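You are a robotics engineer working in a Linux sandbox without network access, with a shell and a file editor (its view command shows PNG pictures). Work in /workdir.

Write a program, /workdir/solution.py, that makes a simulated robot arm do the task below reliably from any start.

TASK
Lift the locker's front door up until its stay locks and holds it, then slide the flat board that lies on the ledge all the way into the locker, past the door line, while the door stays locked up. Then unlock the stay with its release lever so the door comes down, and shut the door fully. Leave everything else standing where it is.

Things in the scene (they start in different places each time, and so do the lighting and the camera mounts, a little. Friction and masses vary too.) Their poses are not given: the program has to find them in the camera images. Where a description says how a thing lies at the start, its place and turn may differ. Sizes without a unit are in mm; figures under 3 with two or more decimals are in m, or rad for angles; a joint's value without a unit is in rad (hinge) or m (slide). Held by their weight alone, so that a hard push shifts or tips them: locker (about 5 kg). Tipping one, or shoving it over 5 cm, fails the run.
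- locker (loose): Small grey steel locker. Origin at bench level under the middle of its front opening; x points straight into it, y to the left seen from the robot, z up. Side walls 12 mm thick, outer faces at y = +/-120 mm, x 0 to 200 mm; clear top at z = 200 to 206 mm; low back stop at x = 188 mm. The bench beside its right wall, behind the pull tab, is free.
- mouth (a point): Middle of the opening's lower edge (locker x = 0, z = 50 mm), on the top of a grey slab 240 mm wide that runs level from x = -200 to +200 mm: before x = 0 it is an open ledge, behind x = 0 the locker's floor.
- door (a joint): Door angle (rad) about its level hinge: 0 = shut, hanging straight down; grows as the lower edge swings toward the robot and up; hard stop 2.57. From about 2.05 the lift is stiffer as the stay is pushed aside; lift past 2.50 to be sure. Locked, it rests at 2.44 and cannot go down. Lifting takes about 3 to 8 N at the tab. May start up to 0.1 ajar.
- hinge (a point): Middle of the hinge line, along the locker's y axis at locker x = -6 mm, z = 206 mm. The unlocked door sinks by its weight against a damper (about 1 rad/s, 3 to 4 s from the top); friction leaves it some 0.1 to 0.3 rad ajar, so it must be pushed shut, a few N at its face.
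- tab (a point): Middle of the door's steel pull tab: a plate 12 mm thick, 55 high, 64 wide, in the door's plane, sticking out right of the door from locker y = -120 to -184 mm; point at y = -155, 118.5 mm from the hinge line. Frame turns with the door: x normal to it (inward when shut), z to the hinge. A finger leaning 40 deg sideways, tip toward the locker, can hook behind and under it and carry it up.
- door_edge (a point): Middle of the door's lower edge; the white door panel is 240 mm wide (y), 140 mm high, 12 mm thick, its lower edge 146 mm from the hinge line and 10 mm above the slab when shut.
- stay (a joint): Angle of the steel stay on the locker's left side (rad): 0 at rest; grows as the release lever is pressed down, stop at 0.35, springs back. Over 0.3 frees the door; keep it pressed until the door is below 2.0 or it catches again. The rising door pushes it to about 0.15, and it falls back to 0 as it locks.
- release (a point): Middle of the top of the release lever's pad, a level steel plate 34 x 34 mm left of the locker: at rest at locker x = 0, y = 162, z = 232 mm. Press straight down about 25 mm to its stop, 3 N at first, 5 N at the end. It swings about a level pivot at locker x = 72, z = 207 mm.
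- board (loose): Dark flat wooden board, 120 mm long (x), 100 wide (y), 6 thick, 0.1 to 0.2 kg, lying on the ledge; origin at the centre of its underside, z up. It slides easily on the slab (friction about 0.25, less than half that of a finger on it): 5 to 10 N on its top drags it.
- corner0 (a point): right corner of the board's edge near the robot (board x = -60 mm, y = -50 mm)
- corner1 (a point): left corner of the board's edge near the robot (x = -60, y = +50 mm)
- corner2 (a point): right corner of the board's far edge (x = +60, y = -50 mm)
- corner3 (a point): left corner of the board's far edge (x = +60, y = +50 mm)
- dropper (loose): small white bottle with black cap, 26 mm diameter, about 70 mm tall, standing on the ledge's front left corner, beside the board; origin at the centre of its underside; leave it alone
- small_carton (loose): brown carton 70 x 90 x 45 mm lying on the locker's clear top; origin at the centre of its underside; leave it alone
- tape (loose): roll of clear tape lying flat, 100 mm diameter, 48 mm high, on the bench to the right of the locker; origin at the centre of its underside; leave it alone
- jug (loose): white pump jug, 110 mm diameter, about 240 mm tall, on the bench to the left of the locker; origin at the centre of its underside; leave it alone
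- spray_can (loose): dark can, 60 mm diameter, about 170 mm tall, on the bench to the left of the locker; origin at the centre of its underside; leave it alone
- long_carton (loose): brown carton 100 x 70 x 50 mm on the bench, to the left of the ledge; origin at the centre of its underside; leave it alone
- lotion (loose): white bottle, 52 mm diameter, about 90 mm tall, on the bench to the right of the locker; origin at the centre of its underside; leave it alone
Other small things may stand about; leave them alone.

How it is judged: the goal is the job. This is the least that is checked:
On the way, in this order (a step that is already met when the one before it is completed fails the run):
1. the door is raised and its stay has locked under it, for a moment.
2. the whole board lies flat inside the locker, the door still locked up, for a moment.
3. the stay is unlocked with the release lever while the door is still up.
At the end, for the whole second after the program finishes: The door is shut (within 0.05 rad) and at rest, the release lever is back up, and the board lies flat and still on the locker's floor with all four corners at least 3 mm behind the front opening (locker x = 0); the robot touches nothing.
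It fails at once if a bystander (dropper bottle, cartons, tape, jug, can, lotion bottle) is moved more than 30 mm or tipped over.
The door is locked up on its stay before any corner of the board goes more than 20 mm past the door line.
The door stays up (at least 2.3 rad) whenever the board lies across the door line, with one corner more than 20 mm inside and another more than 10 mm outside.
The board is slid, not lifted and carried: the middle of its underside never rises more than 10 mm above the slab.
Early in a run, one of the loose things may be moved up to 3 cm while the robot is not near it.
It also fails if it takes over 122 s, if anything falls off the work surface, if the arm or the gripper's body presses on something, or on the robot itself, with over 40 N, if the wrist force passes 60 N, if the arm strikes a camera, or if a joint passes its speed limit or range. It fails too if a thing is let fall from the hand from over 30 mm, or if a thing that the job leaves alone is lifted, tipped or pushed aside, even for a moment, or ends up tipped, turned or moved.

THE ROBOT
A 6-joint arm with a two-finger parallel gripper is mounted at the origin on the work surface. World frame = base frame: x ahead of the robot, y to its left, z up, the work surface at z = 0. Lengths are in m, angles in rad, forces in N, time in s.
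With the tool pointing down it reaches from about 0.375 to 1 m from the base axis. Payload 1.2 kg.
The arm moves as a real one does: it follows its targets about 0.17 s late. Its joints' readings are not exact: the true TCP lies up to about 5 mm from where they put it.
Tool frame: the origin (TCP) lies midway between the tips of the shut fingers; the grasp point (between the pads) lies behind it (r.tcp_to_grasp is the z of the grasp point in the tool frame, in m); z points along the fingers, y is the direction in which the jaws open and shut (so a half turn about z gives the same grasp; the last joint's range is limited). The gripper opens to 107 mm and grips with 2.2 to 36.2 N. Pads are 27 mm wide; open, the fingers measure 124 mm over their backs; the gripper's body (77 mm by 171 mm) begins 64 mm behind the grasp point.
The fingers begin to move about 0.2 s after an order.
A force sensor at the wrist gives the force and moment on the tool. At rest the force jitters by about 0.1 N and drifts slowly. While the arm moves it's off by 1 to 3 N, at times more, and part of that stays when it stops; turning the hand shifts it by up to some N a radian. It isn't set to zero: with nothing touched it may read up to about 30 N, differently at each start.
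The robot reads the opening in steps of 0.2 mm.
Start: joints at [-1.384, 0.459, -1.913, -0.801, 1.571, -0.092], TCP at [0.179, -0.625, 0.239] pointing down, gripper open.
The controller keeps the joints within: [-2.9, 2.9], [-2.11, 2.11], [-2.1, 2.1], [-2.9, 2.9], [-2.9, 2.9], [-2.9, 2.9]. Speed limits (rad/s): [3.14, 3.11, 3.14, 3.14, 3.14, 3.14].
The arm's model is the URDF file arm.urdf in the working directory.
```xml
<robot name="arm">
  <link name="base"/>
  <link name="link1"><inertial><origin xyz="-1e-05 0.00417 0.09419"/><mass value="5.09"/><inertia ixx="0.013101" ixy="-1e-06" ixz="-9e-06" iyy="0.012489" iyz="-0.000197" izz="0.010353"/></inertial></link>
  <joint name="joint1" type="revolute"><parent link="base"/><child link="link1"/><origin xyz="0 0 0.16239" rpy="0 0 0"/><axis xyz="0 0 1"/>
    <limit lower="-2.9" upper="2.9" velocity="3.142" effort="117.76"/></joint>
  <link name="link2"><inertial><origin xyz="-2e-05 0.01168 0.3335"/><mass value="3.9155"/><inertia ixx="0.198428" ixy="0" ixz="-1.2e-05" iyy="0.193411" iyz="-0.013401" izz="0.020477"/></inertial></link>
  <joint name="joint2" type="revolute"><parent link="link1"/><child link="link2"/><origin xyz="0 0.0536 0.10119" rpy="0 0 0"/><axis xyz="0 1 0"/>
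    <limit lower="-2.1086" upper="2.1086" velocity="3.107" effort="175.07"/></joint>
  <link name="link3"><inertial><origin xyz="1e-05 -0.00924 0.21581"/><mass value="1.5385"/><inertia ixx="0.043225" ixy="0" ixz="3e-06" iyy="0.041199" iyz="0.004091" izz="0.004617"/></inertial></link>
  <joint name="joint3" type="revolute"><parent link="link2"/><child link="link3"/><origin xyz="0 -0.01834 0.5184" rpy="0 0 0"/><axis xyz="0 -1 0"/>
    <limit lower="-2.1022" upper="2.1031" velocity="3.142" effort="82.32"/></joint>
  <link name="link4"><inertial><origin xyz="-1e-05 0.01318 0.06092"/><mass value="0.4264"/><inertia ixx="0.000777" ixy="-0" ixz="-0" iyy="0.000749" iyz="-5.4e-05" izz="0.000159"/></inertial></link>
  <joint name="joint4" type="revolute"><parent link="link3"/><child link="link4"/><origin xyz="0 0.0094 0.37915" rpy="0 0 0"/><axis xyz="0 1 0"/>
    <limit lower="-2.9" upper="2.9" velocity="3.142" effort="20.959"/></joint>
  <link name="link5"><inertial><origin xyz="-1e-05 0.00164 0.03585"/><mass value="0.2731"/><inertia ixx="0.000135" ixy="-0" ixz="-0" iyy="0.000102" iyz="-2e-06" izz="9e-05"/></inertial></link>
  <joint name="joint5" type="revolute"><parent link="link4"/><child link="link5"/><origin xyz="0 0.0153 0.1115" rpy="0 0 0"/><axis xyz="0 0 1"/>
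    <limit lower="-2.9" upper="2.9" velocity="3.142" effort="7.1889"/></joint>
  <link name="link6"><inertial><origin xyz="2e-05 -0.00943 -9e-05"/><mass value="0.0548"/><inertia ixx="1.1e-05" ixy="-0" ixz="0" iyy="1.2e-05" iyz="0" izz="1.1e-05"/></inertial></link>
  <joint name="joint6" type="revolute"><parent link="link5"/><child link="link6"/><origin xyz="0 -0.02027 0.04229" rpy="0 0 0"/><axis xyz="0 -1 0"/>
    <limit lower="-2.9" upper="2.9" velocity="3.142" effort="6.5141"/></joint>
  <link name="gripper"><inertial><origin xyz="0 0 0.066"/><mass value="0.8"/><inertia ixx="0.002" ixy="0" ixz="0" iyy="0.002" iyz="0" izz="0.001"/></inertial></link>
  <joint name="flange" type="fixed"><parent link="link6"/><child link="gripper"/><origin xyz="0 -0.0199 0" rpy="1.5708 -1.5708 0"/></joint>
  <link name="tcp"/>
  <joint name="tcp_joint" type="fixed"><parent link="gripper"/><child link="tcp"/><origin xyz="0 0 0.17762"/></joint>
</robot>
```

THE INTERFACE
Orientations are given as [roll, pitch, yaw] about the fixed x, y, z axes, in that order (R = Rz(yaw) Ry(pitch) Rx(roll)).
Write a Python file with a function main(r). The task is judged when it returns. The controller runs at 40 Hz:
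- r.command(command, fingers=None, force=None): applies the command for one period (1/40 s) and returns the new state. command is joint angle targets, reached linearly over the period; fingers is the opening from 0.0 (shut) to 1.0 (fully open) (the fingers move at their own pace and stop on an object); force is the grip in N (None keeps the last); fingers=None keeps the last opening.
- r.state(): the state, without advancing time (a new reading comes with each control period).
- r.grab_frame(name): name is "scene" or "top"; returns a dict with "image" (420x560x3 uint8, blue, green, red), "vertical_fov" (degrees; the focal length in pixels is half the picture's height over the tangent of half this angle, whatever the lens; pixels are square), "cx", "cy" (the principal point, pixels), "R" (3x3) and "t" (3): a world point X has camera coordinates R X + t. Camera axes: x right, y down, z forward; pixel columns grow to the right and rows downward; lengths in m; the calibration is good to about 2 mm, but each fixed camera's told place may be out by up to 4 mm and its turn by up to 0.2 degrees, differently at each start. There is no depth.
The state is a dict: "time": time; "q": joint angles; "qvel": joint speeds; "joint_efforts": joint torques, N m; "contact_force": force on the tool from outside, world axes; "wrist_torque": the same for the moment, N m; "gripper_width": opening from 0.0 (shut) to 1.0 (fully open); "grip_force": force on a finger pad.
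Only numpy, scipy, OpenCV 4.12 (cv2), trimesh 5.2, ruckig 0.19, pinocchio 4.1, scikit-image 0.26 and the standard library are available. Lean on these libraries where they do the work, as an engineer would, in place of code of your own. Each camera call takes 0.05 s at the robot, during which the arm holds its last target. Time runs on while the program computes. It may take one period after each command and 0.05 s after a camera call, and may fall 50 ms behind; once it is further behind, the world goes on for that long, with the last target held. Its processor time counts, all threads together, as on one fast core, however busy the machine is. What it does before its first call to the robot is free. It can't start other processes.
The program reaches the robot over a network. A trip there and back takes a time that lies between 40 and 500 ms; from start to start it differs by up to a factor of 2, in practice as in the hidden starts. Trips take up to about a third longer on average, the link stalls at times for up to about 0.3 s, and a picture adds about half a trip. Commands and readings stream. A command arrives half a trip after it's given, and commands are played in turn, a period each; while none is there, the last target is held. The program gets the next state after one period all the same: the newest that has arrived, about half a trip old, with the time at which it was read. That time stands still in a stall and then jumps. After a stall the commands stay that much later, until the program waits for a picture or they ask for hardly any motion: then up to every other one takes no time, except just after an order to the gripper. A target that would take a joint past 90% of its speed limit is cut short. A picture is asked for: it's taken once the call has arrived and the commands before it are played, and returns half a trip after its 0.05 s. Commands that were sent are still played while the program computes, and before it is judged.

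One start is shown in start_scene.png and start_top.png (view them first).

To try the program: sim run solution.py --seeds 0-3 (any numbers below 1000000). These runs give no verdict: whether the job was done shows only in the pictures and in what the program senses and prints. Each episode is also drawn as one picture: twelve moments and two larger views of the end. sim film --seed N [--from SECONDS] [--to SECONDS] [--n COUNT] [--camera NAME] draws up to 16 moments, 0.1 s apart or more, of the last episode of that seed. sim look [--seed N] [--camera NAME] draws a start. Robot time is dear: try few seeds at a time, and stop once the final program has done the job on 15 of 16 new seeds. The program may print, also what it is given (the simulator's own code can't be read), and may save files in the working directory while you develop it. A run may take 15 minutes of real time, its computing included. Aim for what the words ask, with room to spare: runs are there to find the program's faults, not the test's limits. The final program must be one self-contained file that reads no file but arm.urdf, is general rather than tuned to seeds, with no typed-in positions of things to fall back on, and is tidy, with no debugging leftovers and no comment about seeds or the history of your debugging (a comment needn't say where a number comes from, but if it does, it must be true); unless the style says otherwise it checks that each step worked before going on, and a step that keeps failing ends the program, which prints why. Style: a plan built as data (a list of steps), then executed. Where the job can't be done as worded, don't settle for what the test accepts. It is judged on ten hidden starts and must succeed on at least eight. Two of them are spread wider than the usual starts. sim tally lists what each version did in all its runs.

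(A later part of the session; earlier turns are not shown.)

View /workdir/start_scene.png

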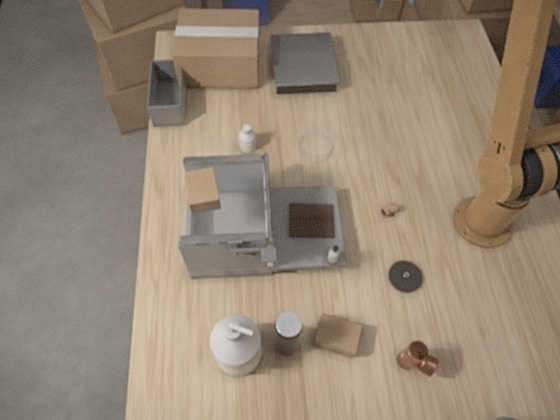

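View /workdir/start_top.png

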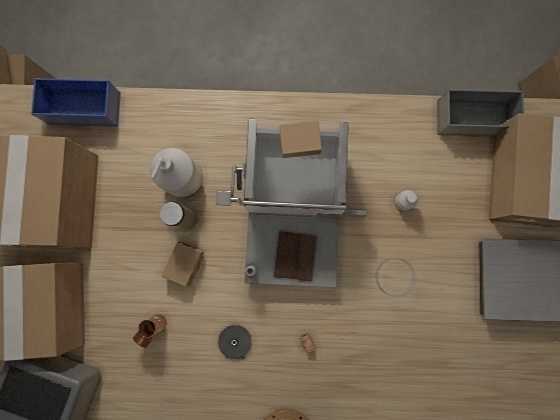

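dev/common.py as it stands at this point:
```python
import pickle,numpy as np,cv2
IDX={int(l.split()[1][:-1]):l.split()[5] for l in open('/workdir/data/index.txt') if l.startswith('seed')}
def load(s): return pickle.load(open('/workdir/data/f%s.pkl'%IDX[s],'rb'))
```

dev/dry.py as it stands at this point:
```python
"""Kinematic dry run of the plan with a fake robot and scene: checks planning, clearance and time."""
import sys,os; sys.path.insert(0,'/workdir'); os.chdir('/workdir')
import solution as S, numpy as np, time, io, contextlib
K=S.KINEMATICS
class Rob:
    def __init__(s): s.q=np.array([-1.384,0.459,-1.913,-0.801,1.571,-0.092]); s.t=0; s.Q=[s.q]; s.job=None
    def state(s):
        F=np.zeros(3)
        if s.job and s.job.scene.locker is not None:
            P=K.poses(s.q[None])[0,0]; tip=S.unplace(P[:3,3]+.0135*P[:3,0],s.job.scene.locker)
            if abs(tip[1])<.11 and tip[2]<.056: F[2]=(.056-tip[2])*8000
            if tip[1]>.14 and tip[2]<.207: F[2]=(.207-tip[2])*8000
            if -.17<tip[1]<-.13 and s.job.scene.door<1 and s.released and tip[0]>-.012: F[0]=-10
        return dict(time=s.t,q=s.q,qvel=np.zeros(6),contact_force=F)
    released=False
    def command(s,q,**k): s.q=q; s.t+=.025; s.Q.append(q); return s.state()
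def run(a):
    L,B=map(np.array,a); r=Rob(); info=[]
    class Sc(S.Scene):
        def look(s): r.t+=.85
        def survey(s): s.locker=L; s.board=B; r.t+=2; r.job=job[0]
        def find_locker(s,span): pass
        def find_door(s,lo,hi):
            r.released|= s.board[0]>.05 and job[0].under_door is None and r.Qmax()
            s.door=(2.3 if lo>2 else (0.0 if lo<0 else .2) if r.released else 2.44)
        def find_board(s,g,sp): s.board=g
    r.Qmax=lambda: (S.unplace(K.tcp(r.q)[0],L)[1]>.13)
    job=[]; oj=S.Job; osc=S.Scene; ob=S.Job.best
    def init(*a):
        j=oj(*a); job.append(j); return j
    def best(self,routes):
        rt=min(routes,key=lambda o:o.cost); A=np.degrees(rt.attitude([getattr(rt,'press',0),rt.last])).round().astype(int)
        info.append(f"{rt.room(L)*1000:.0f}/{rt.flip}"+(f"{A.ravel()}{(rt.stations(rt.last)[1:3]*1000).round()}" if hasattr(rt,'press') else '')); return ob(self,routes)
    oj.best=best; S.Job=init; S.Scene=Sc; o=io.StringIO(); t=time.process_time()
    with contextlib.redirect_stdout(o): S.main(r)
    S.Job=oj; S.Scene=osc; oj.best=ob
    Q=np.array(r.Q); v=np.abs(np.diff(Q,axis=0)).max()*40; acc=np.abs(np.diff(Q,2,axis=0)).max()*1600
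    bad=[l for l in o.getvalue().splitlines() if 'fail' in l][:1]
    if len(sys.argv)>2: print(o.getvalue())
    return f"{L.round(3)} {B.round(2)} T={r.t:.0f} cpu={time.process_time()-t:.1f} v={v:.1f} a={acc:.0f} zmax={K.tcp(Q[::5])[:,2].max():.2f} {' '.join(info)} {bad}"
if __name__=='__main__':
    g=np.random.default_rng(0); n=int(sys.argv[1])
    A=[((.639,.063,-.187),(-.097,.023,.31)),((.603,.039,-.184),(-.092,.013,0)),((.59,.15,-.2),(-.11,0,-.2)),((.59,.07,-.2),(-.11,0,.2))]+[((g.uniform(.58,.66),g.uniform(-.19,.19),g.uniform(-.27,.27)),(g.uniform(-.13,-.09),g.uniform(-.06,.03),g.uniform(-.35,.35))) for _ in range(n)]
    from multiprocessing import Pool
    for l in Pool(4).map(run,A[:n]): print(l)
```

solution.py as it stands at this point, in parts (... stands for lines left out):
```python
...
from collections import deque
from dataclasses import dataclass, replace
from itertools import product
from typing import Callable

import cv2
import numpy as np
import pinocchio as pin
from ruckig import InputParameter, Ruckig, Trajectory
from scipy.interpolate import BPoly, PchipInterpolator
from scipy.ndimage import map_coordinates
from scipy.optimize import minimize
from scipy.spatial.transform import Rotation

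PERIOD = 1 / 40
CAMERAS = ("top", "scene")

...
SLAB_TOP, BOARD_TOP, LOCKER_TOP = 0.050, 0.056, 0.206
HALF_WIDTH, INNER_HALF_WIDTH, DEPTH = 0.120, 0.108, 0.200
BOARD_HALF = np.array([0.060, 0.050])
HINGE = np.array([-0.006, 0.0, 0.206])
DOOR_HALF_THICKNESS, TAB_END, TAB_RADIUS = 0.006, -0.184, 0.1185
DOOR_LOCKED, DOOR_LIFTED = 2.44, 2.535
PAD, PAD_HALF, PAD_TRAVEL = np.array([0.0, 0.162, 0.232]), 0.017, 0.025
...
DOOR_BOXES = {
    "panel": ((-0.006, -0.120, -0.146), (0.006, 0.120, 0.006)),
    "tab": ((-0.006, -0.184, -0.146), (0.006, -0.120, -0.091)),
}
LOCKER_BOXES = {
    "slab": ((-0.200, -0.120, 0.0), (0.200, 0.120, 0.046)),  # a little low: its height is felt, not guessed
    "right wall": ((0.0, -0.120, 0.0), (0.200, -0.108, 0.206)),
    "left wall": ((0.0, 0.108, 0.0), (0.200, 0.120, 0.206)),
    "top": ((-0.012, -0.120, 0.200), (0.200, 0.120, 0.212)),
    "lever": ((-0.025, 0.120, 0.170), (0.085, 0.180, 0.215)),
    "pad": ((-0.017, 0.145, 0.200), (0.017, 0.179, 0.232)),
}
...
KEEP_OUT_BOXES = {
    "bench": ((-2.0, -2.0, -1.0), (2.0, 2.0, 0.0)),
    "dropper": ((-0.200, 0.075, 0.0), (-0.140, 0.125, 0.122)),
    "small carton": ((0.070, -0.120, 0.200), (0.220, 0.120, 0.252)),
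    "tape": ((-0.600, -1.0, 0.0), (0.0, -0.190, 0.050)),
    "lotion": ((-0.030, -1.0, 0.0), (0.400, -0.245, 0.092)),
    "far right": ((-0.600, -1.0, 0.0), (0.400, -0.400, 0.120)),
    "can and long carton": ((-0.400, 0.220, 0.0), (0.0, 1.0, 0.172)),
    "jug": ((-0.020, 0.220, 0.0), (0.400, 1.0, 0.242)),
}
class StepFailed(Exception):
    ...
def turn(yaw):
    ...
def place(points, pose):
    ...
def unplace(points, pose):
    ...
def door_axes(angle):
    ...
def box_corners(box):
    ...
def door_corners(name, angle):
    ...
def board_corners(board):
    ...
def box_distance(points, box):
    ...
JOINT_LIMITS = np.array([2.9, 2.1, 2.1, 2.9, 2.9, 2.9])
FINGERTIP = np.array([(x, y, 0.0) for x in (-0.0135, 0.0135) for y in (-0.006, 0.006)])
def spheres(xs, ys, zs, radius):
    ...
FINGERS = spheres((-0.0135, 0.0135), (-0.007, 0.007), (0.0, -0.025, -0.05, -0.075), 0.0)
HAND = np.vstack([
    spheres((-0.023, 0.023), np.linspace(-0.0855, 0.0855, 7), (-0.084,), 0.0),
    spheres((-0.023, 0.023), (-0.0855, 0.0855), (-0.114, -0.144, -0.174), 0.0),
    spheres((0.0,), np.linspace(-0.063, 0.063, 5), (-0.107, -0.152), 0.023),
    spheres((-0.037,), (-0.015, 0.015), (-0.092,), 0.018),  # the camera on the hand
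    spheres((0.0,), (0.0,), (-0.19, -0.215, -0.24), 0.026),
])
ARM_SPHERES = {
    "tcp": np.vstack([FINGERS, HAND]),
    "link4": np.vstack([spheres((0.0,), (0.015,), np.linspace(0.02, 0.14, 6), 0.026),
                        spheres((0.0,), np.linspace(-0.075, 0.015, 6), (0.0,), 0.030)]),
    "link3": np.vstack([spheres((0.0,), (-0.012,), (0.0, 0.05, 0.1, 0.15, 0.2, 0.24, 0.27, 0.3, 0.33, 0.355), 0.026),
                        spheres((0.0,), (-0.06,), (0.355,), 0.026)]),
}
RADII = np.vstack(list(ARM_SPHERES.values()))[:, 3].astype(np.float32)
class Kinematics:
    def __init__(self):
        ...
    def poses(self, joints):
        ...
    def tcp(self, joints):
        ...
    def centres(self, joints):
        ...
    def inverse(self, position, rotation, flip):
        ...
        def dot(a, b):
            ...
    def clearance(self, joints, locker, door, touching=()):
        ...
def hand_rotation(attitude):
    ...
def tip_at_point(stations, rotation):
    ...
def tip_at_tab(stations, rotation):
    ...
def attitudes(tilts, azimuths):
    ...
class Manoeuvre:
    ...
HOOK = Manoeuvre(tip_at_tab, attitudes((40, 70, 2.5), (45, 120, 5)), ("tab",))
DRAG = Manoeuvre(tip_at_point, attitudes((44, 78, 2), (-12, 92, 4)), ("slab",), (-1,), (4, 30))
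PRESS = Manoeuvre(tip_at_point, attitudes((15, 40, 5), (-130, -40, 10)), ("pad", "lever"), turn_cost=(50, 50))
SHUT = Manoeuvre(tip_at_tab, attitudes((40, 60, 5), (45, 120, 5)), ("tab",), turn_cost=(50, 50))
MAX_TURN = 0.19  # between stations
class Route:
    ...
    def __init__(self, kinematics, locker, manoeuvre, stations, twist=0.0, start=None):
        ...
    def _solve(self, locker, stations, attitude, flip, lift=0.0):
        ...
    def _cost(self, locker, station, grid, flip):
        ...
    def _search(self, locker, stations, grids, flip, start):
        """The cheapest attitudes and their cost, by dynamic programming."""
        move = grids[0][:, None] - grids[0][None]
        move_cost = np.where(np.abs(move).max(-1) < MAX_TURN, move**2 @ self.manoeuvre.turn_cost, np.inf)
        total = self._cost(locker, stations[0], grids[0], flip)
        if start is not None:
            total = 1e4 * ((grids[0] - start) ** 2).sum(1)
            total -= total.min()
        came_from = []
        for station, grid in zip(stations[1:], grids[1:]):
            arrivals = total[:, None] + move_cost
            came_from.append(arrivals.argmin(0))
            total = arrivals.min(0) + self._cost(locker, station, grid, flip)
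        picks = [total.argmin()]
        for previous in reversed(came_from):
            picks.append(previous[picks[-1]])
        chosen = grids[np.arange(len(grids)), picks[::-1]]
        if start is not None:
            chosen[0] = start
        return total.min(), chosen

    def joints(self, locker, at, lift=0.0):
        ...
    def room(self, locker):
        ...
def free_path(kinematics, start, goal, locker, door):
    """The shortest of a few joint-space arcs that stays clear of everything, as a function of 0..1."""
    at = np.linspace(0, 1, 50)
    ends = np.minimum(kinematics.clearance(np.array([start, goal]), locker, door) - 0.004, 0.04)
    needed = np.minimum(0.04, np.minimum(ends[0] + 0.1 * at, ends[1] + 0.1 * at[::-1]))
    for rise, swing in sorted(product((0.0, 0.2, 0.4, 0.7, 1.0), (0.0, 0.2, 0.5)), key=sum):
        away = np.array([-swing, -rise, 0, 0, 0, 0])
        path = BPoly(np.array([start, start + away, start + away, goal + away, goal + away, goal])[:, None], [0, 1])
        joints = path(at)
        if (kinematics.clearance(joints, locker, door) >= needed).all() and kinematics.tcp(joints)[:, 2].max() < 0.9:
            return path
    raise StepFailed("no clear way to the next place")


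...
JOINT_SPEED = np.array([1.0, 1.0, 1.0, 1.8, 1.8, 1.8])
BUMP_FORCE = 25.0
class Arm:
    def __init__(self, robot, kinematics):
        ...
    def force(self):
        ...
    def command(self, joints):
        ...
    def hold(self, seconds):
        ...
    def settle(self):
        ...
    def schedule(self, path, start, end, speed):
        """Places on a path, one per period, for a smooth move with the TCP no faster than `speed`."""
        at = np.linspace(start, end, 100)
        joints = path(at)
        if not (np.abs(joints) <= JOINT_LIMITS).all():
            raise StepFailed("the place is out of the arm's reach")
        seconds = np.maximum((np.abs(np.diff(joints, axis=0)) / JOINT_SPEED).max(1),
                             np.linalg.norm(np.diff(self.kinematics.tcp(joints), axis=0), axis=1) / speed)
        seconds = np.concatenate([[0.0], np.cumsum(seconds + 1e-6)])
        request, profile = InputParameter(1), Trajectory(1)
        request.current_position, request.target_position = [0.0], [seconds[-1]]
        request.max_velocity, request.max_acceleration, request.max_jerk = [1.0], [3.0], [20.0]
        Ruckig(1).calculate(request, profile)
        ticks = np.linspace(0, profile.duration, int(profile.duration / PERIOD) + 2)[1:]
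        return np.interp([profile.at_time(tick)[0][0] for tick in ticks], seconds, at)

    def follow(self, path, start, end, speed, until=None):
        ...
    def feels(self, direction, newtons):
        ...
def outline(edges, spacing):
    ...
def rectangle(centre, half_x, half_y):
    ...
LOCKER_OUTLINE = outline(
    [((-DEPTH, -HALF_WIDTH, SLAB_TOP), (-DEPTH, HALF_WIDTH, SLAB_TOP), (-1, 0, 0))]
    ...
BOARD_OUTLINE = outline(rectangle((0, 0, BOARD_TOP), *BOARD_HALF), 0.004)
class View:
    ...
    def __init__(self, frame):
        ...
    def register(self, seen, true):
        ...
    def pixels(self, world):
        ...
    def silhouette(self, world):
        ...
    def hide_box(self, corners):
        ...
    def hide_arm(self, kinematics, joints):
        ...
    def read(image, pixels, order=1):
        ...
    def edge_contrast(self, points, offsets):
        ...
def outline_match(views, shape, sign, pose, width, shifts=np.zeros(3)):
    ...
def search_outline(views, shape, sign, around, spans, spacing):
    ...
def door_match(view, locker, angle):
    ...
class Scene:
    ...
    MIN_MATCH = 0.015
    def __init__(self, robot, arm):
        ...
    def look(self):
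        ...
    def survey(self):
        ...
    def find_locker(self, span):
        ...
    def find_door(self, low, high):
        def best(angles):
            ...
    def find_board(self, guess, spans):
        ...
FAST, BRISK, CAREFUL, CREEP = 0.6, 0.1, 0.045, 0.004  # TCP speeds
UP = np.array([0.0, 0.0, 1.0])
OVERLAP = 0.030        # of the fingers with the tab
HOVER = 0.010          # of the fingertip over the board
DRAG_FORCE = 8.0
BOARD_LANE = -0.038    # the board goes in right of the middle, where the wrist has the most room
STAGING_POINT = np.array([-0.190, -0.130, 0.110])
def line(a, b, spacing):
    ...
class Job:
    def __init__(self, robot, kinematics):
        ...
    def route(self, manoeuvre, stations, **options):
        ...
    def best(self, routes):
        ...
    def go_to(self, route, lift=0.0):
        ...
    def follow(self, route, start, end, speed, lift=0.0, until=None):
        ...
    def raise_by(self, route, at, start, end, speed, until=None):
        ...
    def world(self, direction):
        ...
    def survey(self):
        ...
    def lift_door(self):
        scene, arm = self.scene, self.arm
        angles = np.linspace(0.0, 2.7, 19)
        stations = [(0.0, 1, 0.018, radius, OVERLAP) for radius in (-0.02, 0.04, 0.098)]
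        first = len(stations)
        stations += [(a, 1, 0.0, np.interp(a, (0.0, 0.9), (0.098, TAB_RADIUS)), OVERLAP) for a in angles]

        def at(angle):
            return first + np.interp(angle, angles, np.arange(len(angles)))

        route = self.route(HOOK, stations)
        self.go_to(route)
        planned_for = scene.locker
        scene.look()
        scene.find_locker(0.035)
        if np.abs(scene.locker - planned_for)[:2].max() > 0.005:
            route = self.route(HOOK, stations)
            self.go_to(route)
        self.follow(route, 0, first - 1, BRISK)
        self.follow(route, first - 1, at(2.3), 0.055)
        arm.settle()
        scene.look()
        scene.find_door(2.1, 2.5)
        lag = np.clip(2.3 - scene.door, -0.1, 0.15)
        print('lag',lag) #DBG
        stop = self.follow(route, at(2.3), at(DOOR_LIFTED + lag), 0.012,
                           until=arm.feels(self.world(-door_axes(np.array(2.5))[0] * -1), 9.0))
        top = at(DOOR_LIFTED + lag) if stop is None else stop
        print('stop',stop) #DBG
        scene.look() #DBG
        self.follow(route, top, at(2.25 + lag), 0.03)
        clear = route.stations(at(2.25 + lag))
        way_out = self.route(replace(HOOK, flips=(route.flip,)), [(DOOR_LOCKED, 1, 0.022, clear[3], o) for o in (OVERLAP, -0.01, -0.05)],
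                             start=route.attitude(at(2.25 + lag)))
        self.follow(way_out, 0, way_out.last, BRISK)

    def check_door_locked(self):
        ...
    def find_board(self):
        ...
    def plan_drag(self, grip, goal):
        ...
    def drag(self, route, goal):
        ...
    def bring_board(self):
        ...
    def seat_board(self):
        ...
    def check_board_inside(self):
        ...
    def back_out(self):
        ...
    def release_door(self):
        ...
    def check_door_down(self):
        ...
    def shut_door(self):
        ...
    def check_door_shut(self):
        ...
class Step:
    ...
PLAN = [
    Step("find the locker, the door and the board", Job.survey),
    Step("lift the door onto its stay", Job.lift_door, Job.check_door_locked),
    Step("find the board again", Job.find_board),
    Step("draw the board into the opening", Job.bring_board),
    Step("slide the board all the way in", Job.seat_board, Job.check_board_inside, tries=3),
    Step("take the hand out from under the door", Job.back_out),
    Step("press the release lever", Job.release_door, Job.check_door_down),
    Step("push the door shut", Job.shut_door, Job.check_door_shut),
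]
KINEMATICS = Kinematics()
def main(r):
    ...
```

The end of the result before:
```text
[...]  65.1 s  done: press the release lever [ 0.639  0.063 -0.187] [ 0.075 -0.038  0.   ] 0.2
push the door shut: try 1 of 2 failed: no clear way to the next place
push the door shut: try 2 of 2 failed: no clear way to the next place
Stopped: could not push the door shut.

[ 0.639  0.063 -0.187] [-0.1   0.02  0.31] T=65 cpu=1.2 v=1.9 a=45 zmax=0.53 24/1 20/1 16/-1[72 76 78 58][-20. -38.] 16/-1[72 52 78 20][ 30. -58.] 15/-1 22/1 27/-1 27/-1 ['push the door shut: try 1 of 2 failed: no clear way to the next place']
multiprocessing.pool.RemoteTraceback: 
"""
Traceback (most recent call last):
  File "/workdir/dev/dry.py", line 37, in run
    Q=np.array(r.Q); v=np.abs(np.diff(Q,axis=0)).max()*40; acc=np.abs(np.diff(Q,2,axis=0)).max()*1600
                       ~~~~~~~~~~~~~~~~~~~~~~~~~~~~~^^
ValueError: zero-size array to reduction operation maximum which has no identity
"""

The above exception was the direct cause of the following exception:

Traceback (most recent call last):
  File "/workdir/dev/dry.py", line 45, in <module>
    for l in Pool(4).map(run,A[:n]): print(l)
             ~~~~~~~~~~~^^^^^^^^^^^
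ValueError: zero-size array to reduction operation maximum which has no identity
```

```bash
cd /workdir; sed -i 's/Q=np.array(r.Q); v/Q=np.array(r.Q+r.Q[-1:]*3); v/' dev/dry.py; OMP_NUM_THREADS=1 python3 dev/dry.py 28
```

```text
[ 0.639  0.063 -0.187] [-0.1   0.02  0.31] T=65 cpu=1.1 v=1.9 a=45 zmax=0.53 24/1 20/1 16/-1[72 76 78 58][-20. -38.] 16/-1[72 52 78 20][ 30. -58.] 15/-1 22/1 27/-1 27/-1 ['push the door shut: try 1 of 2 failed: no clear way to the next place']
[ 0.603  0.039 -0.184] [-0.09  0.01  0.  ] T=65 cpu=1.1 v=1.9 a=58 zmax=0.50 23/1 20/1 18/-1[70 72 78 56][-20. -38.] 4/-1[68 52 78 32][ 30. -58.] 4/-1 22/1 27/-1 27/-1 ['push the door shut: try 1 of 2 failed: no clear way to the next place']
[ 0.59  0.15 -0.2 ] [-0.11  0.   -0.2 ] T=2 cpu=0.5 v=0.0 a=0 zmax=0.24 11/-1 11/-1 ['lift the door onto its stay: try 1 of 2 failed: no clear way to the next place']
[ 0.59  0.07 -0.2 ] [-0.11  0.    0.2 ] T=80 cpu=1.0 v=2.0 a=78 zmax=0.52 21/1 17/1 18/-1[64 76 78 57][-20. -38.] -1/-1[68 56 78 44][ 30. -58.] -1/-1 22/1 27/-1 []
[ 0.631 -0.087 -0.248] [-0.13  0.01  0.29] T=80 cpu=1.1 v=1.9 a=37 zmax=0.55 24/1 24/1 21/-1[60 68 74 51][-20. -38.] 18/-1[74 40 78 20][ 30. -58.] 18/-1 22/1 26/-1 []
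[0.629 0.087 0.024] [-0.09  0.01 -0.35] T=80 cpu=1.1 v=1.9 a=37 zmax=0.55 24/1 24/1 21/-1[68 52 76 52][-20. -38.] 18/-1[74 40 78 20][ 30. -58.] 18/-1 22/1 26/-1 []
[ 0.649 -0.177  0.124] [-0.12  0.02  0.03] T=22 cpu=0.9 v=1.4 a=22 zmax=0.28 24/1 24/1 36/-1[58 32 64 30][-20. -38.] 36/-1[58 32 64 30][-20. -38.] ['draw the board into the opening: try 1 of 2 failed: no clear way to the next place']
[ 0.604 -0.029 -0.255] [-0.13  0.    0.1 ] T=65 cpu=1.1 v=1.9 a=55 zmax=0.50 24/1 20/1 19/-1[64 64 76 54][-20. -38.] 9/-1[68 52 78 28][ 30. -58.] 9/-1 22/1 27/-1 27/-1 ['push the door shut: try 1 of 2 failed: no clear way to the next place']
[ 0.629 -0.044  0.268] [-0.09  0.    0.11] T=22 cpu=0.8 v=1.6 a=26 zmax=0.28 24/1 24/1 36/-1[56 36 64 30][-20. -38.] 36/-1[56 36 64 30][-20. -38.] ['draw the board into the opening: try 1 of 2 failed: no clear way to the next place']
[ 0.635 -0.042 -0.197] [-0.1  -0.01 -0.13] T=64 cpu=1.2 v=1.9 a=51 zmax=0.52 24/1 24/1 21/-1[66 52 74 52][-20. -38.] 18/-1[72 44 78 20][ 30. -58.] 18/-1 22/1 26/-1 26/-1 ['push the door shut: try 1 of 2 failed: no clear way to the next place']
[0.619 0.148 0.234] [-0.12 -0.01 -0.12] T=78 cpu=1.2 v=1.8 a=38 zmax=0.54 24/1 24/1 26/-1[60 44 72 47][-20. -38.] 18/-1[72 36 78 16][ 30. -58.] 18/-1 22/1 24/1 []
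[ 0.628 -0.062 -0.059] [-0.09 -0.04  0.09] T=77 cpu=1.1 v=1.8 a=34 zmax=0.54 24/1 24/1 28/-1[56 48 70 43][-20. -38.] 20/-1[72 32 76 12][ 30. -58.] 20/-1 22/1 26/1 []
[0.587 0.126 0.155] [-0.12  0.02 -0.31] T=66 cpu=1.2 v=1.9 a=48 zmax=0.65 24/1 24/1 24/-1[64 56 74 50][-20. -38.] 16/-1[66 44 78 24][ 30. -58.] 13/-1 22/1 26/-1 26/-1 ['push the door shut: try 1 of 2 failed: no clear way to the next place']
[ 0.607 -0.133 -0.027] [-0.1  -0.04 -0.31] T=78 cpu=1.1 v=2.0 a=40 zmax=0.52 24/1 24/1 29/-1[56 24 70 42][-20. -38.] 16/-1[64 36 78 20][ 30. -58.] 17/-1 21/1 27/1 []
[ 0.612 -0.115 -0.221] [-0.11 -0.03  0.12] T=79 cpu=1.2 v=1.9 a=30 zmax=0.52 24/1 24/1 24/-1[56 52 72 45][-20. -38.] 18/-1[70 40 78 16][ 30. -58.] 18/-1 22/1 25/-1 []
[ 0.596  0.168 -0.073] [-0.13 -0.    0.3 ] T=81 cpu=1.0 v=2.0 a=58 zmax=0.53 21/1 17/1 15/-1[64 76 78 59][-20. -38.] 5/-1[68 56 78 32][ 30. -58.] 5/-1 22/1 27/-1 []
[ 0.615  0.173 -0.   ] [-0.11 -0.    0.35] T=65 cpu=1.1 v=2.0 a=44 zmax=0.52 24/1 20/1 18/-1[62 76 78 56][-20. -38.] 17/-1[72 52 78 20][ 30. -58.] 17/-1 22/1 27/-1 27/-1 ['push the door shut: try 1 of 2 failed: no clear way to the next place']
[ 0.656 -0.015  0.139] [-0.11 -0.01  0.2 ] T=22 cpu=0.9 v=1.5 a=29 zmax=0.28 24/1 24/1 30/-1[50 52 70 41][-20. -38.] 30/-1[50 52 70 41][-20. -38.] ['draw the board into the opening: try 1 of 2 failed: no clear way to the next place']
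[0.613 0.089 0.114] [-0.09 -0.05  0.16] T=79 cpu=1.2 v=1.9 a=33 zmax=0.67 24/1 24/1 26/-1[54 56 72 47][-20. -38.] 17/-1[70 40 78 20][ 30. -58.] 18/-1 22/1 25/-1 []
[ 0.654  0.178 -0.262] [-0.1   0.03  0.32] T=80 cpu=1.2 v=1.8 a=55 zmax=0.66 14/-1 26/-1 21/-1[58 32 76  2][-20. -38.] 5/-1[74  0 78 20][ 30. -58.] 5/-1 22/1 27/-1 []
[0.592 0.18  0.211] [-0.1  -0.02 -0.19] T=80 cpu=1.2 v=2.0 a=36 zmax=0.54 24/1 24/1 22/-1[64 48 74 51][-20. -38.] 18/-1[66 48 78 20][ 30. -58.] 17/-1 22/1 26/-1 []
[ 0.644  0.161 -0.126] [-0.11 -0.02  0.3 ] T=80 cpu=1.1 v=2.0 a=46 zmax=0.55 23/1 20/1 13/-1[64 76 78 59][-20. -38.] 13/-1[76 44 78 20][ 30. -58.] 16/-1 22/1 27/-1 []
[0.583 0.088 0.062] [-0.13  0.   -0.34] T=81 cpu=1.2 v=1.9 a=45 zmax=0.64 24/1 24/1 25/-1[62 60 72 47][-20. -38.] 15/-1[66 48 78 24][ 30. -58.] 14/-1 22/1 26/-1 []
[0.641 0.005 0.232] [-0.13  0.02 -0.3 ] T=80 cpu=1.2 v=1.9 a=35 zmax=0.53 24/1 24/1 29/-1[56 28 70 41][-20. -38.] 18/-1[64 32 78 20][ 30. -58.] 18/-1 21/1 27/1 []
[ 0.608 -0.026  0.252] [-0.11 -0.04 -0.18] T=78 cpu=1.2 v=1.8 a=30 zmax=0.52 24/1 24/1 33/-1[54 24 66 34][-20. -38.] 15/-1[62 32 78 28][ 30. -58.] 15/-1 21/1 27/1 []
[ 0.651 -0.104 -0.203] [-0.12 -0.01  0.04] T=78 cpu=1.2 v=1.8 a=38 zmax=0.55 24/1 24/1 24/-1[60 52 74 50][-20. -38.] 18/-1[72 40 78 16][ 30. -58.] 18/-1 22/1 24/1 []
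[ 0.645  0.023 -0.114] [-0.11  0.01  0.09] T=65 cpu=1.2 v=1.9 a=35 zmax=0.53 24/1 24/1 22/-1[68 60 74 51][-20. -38.] 18/-1[74 44 78 20][ 30. -58.] 18/-1 22/1 26/-1 26/-1 ['push the door shut: try 1 of 2 failed: no clear way to the next place']
[ 0.657 -0.05   0.028] [-0.11  0.02 -0.25] T=78 cpu=1.1 v=1.8 a=36 zmax=0.56 24/1 24/1 27/-1[62 36 72 46][-20. -38.] 18/-1[66 40 78 16][ 30. -58.] 18/-1 22/1 26/1 []
```

```bash
cd /workdir; cat > dev/dbg.py <<'E'
import dry; from dry import *
from scipy.interpolate import BPoly
np.set_printoptions(linewidth=220,suppress=True)
of=S.free_path; done=set()
def fp(k,a,b,L,door):
    try: return of(k,a,b,L,door)
    except S.StepFailed:
        if tuple(L) not in done:
          done.add(tuple(L)); print(a.round(2),b.round(2))
          for rise,swing in [(0,0),(.4,0),(.7,0),(.7,.2),(.4,.5)]:
            aw=np.array([-swing,-rise,0,0,0,0]); J=BPoly(np.array([a,a+aw,a+aw,b+aw,b+aw,b])[:,None],[0,1])(np.linspace(0,1,30))
            print(rise,swing,(k.clearance(J,L,door)*1000).round().astype(int),k.tcp(J)[:,2].max().round(2))
        raise
S.free_path=fp
for a in [((.639,.063,-.187),(-.097,.023,.31)),((.59,.15,-.2),(-.11,0,-.2)),((.649,-.177,.124),(-.12,.02,.03)),((.656,-.015,.139),(-.11,-.01,.2))]: run(a)
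E
python3 dev/dbg.py
```

```bash
cd /workdir; sed -i 's/^of=S.free_path/import functools; print=functools.partial(print,file=sys.stderr)\nof=S.free_path/' dev/dbg.py; python3 dev/dbg.py
```

```text
[ 0.36  0.55 -1.5  -0.19  1.13 -0.96] [-0.71  1.05 -1.44  2.46 -2.51 -1.86]
0 0 [ 60  60  59  57  56  63  56  50  37  17  -5 -26 -48 -22  -5  -6  -4 -25 -43 -38 -22 -15   1  20  32  35  38  39  38  38] 0.3
0.4 0 [60 93 93 92 90 88 84 79 74 69 64 60 60 62 64 62 63 65 67 69 70 70 64 55 49 44 41 39 38 38] 0.54
0.7 0 [60 93 93 92 90 88 84 79 74 69 64 60 60 62 64 62 63 65 67 69 70 70 64 55 49 44 41 39 38 38] 0.7
0.7 0.2 [60 93 93 92 90 88 84 79 74 69 64 60 60 62 64 62 63 65 67 69 70 70 64 55 49 44 41 39 38 38] 0.7
0.4 0.5 [60 93 93 92 90 88 84 79 74 69 64 60 60 62 64 62 63 65 67 69 70 70 64 55 49 44 41 39 38 38] 0.54
[-1.38  0.46 -1.91 -0.8   1.57 -0.09] [-0.46  0.97 -1.37  2.52 -2.66 -1.74]
0 0 [118 118 116 112 105  96  86  80  78  85  98 103  92  71  39   8 -18 -34 -41 -55 -23  -6  18  46  46  40  35  31  30  30] 0.26
0.4 0 [118 123 123 123 124 125 126 127 128 124 112 103  92  76  66  63  64  68  72  74  74  73  64  54  46  40  35  32  31  30] 0.5
0.7 0 [118 123 123 123 124 125 126 127 128 124 112 103  92  76  66  63  64  68  72  74  74  73  64  54  46  40  35  32  31  30] 0.67
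0.7 0.2 [118 123 123 123 124 125 126 127 128 124 112 103  92  76  66  63  64  68  72  74  74  73  64  54  46  40  35  32  31  30] 0.67
0.4 0.5 [118 123 123 123 124 125 126 127 128 124 112 103  92  76  66  63  64  68  72  74  74  73  64  54  46  40  35  32  31  30] 0.5
[-0.86  1.01 -0.72  1.02  2.03  0.18] [-1.02  1.07 -1.35  2.47 -2.54 -1.8 ]
0 0 [ 50  50  51  55  62  76  83  75  85 101  94  74  49  34  15   6 -16 -20 -19 -23 -25 -21  -2  25  42  39  37  37  36  36] 0.28
0.4 0 [ 50  43  54  68  89 114 116 116 110 101  94  89  72  58  48  45  44  50  57  62  63  55  50  45  42  39  37  37  36  36] 0.5
0.7 0 [ 50  53  88 115 116 116 116 116 110 101  94  89  72  58  48  45  44  50  57  62  63  55  50  45  42  39  37  37  36  36] 0.67
0.7 0.2 [ 50  70 114 115 116 116 116 116 110 101  94  89  72  58  48  45  44  50  57  62  63  55  50  45  42  39  37  37  36  36] 0.67
0.4 0.5 [ 50  93 114 115 116 116 116 116 110 101  94  89  72  58  48  45  44  50  57  62  63  55  50  45  42  39  37  37  36  36] 0.5
[-0.71  0.78 -1.21  0.73  2.16  0.25] [-0.76  1.01 -1.53  2.45 -2.41 -1.94]
0 0 [ 50  50  51  55  63  77  82  74  83 108 101  79  56  42  25  -2   7 -30  -2 -18 -18 -11   4  24  45  41  39  38  37  37] 0.29
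0.4 0 [ 50  43  51  60  77  99 121 122 120 117 110  99  86  68  54  45  45  51  57  58  60  62  54  49  45  41  39  38  37  37] 0.48
0.7 0 [ 50  48  75 115 119 120 121 122 120 117 110  99  86  68  54  45  45  51  57  58  60  62  54  49  45  41  39  38  37  37] 0.61
0.7 0.2 [ 50  66 104 118 119 120 121 122 120 117 110  99  86  68  54  45  45  51  57  58  60  62  54  49  45  41  39  38  37  37] 0.61
0.4 0.5 [ 50  90 118 118 119 120 121 122 120 117 110  99  86  68  54  45  45  51  57  58  60  62  54  49  45  41  39  38  37  37] 0.48
```

```bash
cd /workdir; python3 - <<'E'
s=open('solution.py').read()
s=s.replace('''    ends = np.minimum(kinematics.clearance(np.array([start, goal]), locker, door) - 0.004, 0.04)
    needed = np.minimum(0.04, np.minimum(ends[0] + 0.1 * at, ends[1] + 0.1 * at[::-1]))
''','''    ends = kinematics.clearance(np.array([start, goal]), locker, door) - 0.005
    needed = np.minimum(0.035, np.minimum(ends[0] + 0.04 * at, ends[1] + 0.04 * at[::-1]))
''')
s=s.replace("import map_coordinates","import gaussian_filter1d, map_coordinates")
s=s.replace('''        chosen = grids[np.arange(len(grids)), picks[::-1]]
''','''        chosen = grids[np.arange(len(grids)), picks[::-1]]
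        chosen[1:-1] = (chosen[:-2] + 4 * chosen[1:-1] + chosen[2:]) / 6
''')
s=s.replace('''        return np.interp([profile.at_time(tick)[0][0] for tick in ticks], seconds, at)
''','''        places = np.interp([profile.at_time(tick)[0][0] for tick in ticks], seconds, at)
        return gaussian_filter1d(np.pad(places, 3, constant_values=(start, end)), 1.0, radius=3, mode="nearest")
''')
s=s.replace("self.world(-door_axes(np.array(2.5))[0] * -1)","self.world(door_axes(np.array(DOOR_LIFTED))[0])")
open('solution.py','w').write(s)
E
cat > dev/rec.py <<'E'
import numpy as np, pickle, sys, traceback
ns={'__name__':'sol'}
import types
M=types.ModuleType('sol'); sys.modules['sol']=M
exec(compile(open('solution.py').read(),'solution.py','exec'),M.__dict__)
class W:
    def __init__(s,r): s.r=r; s.log=[]; s.fr=[]; s.q=None
    def state(s): return s.r.state()
    def command(s,q,**k):
        st=s.r.command(q,**k); s.log.append((np.array(q),st)); s.q=np.array(q); return st
    def grab_frame(s,n):
        f=s.r.grab_frame(n); sc=s.job.scene; s.fr.append(dict(name=n,frame=f,t=s.r.state()['time'],q=s.job.arm.target.copy(),locker=sc.locker,board=sc.board,door=sc.door)); return f
def main(r):
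    w=W(r); J=M.Job.__init__
    def init(self,*a): J(self,*a); w.job=self
    M.Job.__init__=init
    try: M.main(w)
    except Exception: traceback.print_exc(file=sys.stdout)
    k=int(abs(w.fr[0]['frame']['t'][1])*1e7)
    pickle.dump(dict(log=w.log,fr=w.fr,reg=w.job.scene.registration),open('data/r%d.pkl'%k,'wb')); print('saved',k)
E
OMP_NUM_THREADS=1 python3 dev/dry.py 40 | cut -c1-200 | grep -v "\[\]$"; cat > dev/t2.py <<'E'
import sys,os,time; sys.path.insert(0,'/workdir')
from common import *
import solution as S
class A: kinematics=S.KINEMATICS; target=np.array([-1.384,0.459,-1.913,-0.801,1.571,-0.092])
for s in range(16):
    d=load(s)
    class R:
        def grab_frame(n): return d[n][0]
    sc=S.Scene(R,A); t=time.time(); sc.survey(); print(s,sc.locker.round(3),(sc.board*[1000,1000,57.3]).round(1),round(sc.door,3),round(time.time()-t,2))
E
python3 dev/t2.py
```

```text
[ 0.59  0.15 -0.2 ] [-0.11  0.   -0.2 ] T=39 cpu=0.9 v=1.8 a=17 zmax=0.38 11/-1 28/-1 11/-1[70 88 78 59][-20. -38.] -4/-1[67 60 78 48][ 30. -58.] -4/-1[67 60 78 48][ 30. -58.] -4/-1[67 60 78 48][ 30. 
[ 0.613  0.156 -0.247] [-0.1  -0.02  0.23] T=38 cpu=1.0 v=1.8 a=17 zmax=0.39 13/-1 27/-1 11/-1[64 84 78 63][-20. -38.] -4/-1[68 63 78 48][ 30. -58.] -4/-1[68 63 78 48][ 30. -58.] -4/-1[68 63 78 48][ 3
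0 [ 0.635  0.062 -0.192] [-96.9  22.5  19.1] 0.016 0.78
1 [0.633 0.072 0.188] [-119.4   -8.    -9. ] 0.084 0.81
2 [ 0.624 -0.001 -0.156] [-126.    -0.5   -3.2] 0.072 0.75
3 [0.621 0.064 0.033] [-114.3  -38.3   -9. ] 0.06 0.83
4 [ 0.651  0.044 -0.171] [-115.3  -57.3    1.9] 0.092 0.82
5 [ 0.626  0.148 -0.079] [-116.7  -11.    -3.4] 0.06 0.74
6 [ 0.599 -0.067 -0.048] [-108.6   12.8   14.1] 0.028 0.82
7 [ 0.604 -0.063 -0.11 ] [-102.7   -0.3   17.4] -0.004 0.77
8 [0.611 0.12  0.112] [-98.4 -34.2  -8.9] -0.004 0.7
9 [0.619 0.015 0.122] [-128.8   13.4    2.3] 0.048 0.8
10 [ 0.621 -0.124 -0.145] [-120.    -3.     3.7] 0.096 0.81
11 [ 0.615  0.039 -0.189] [-106.1  -19.5    1.7] -0.008 0.79
12 [ 0.64   0.044 -0.136] [-104.5  -14.9    0.2] 0.068 0.81
13 [ 0.634  0.027 -0.092] [-119.2  -13.5   -3.2] 0.072 0.85
14 [0.595 0.022 0.142] [-112.3  -15.2  -12.2] 0.096 0.72
15 [ 0.602  0.039 -0.187] [-91.5  12.5  -0.1] 0.0 0.73
```

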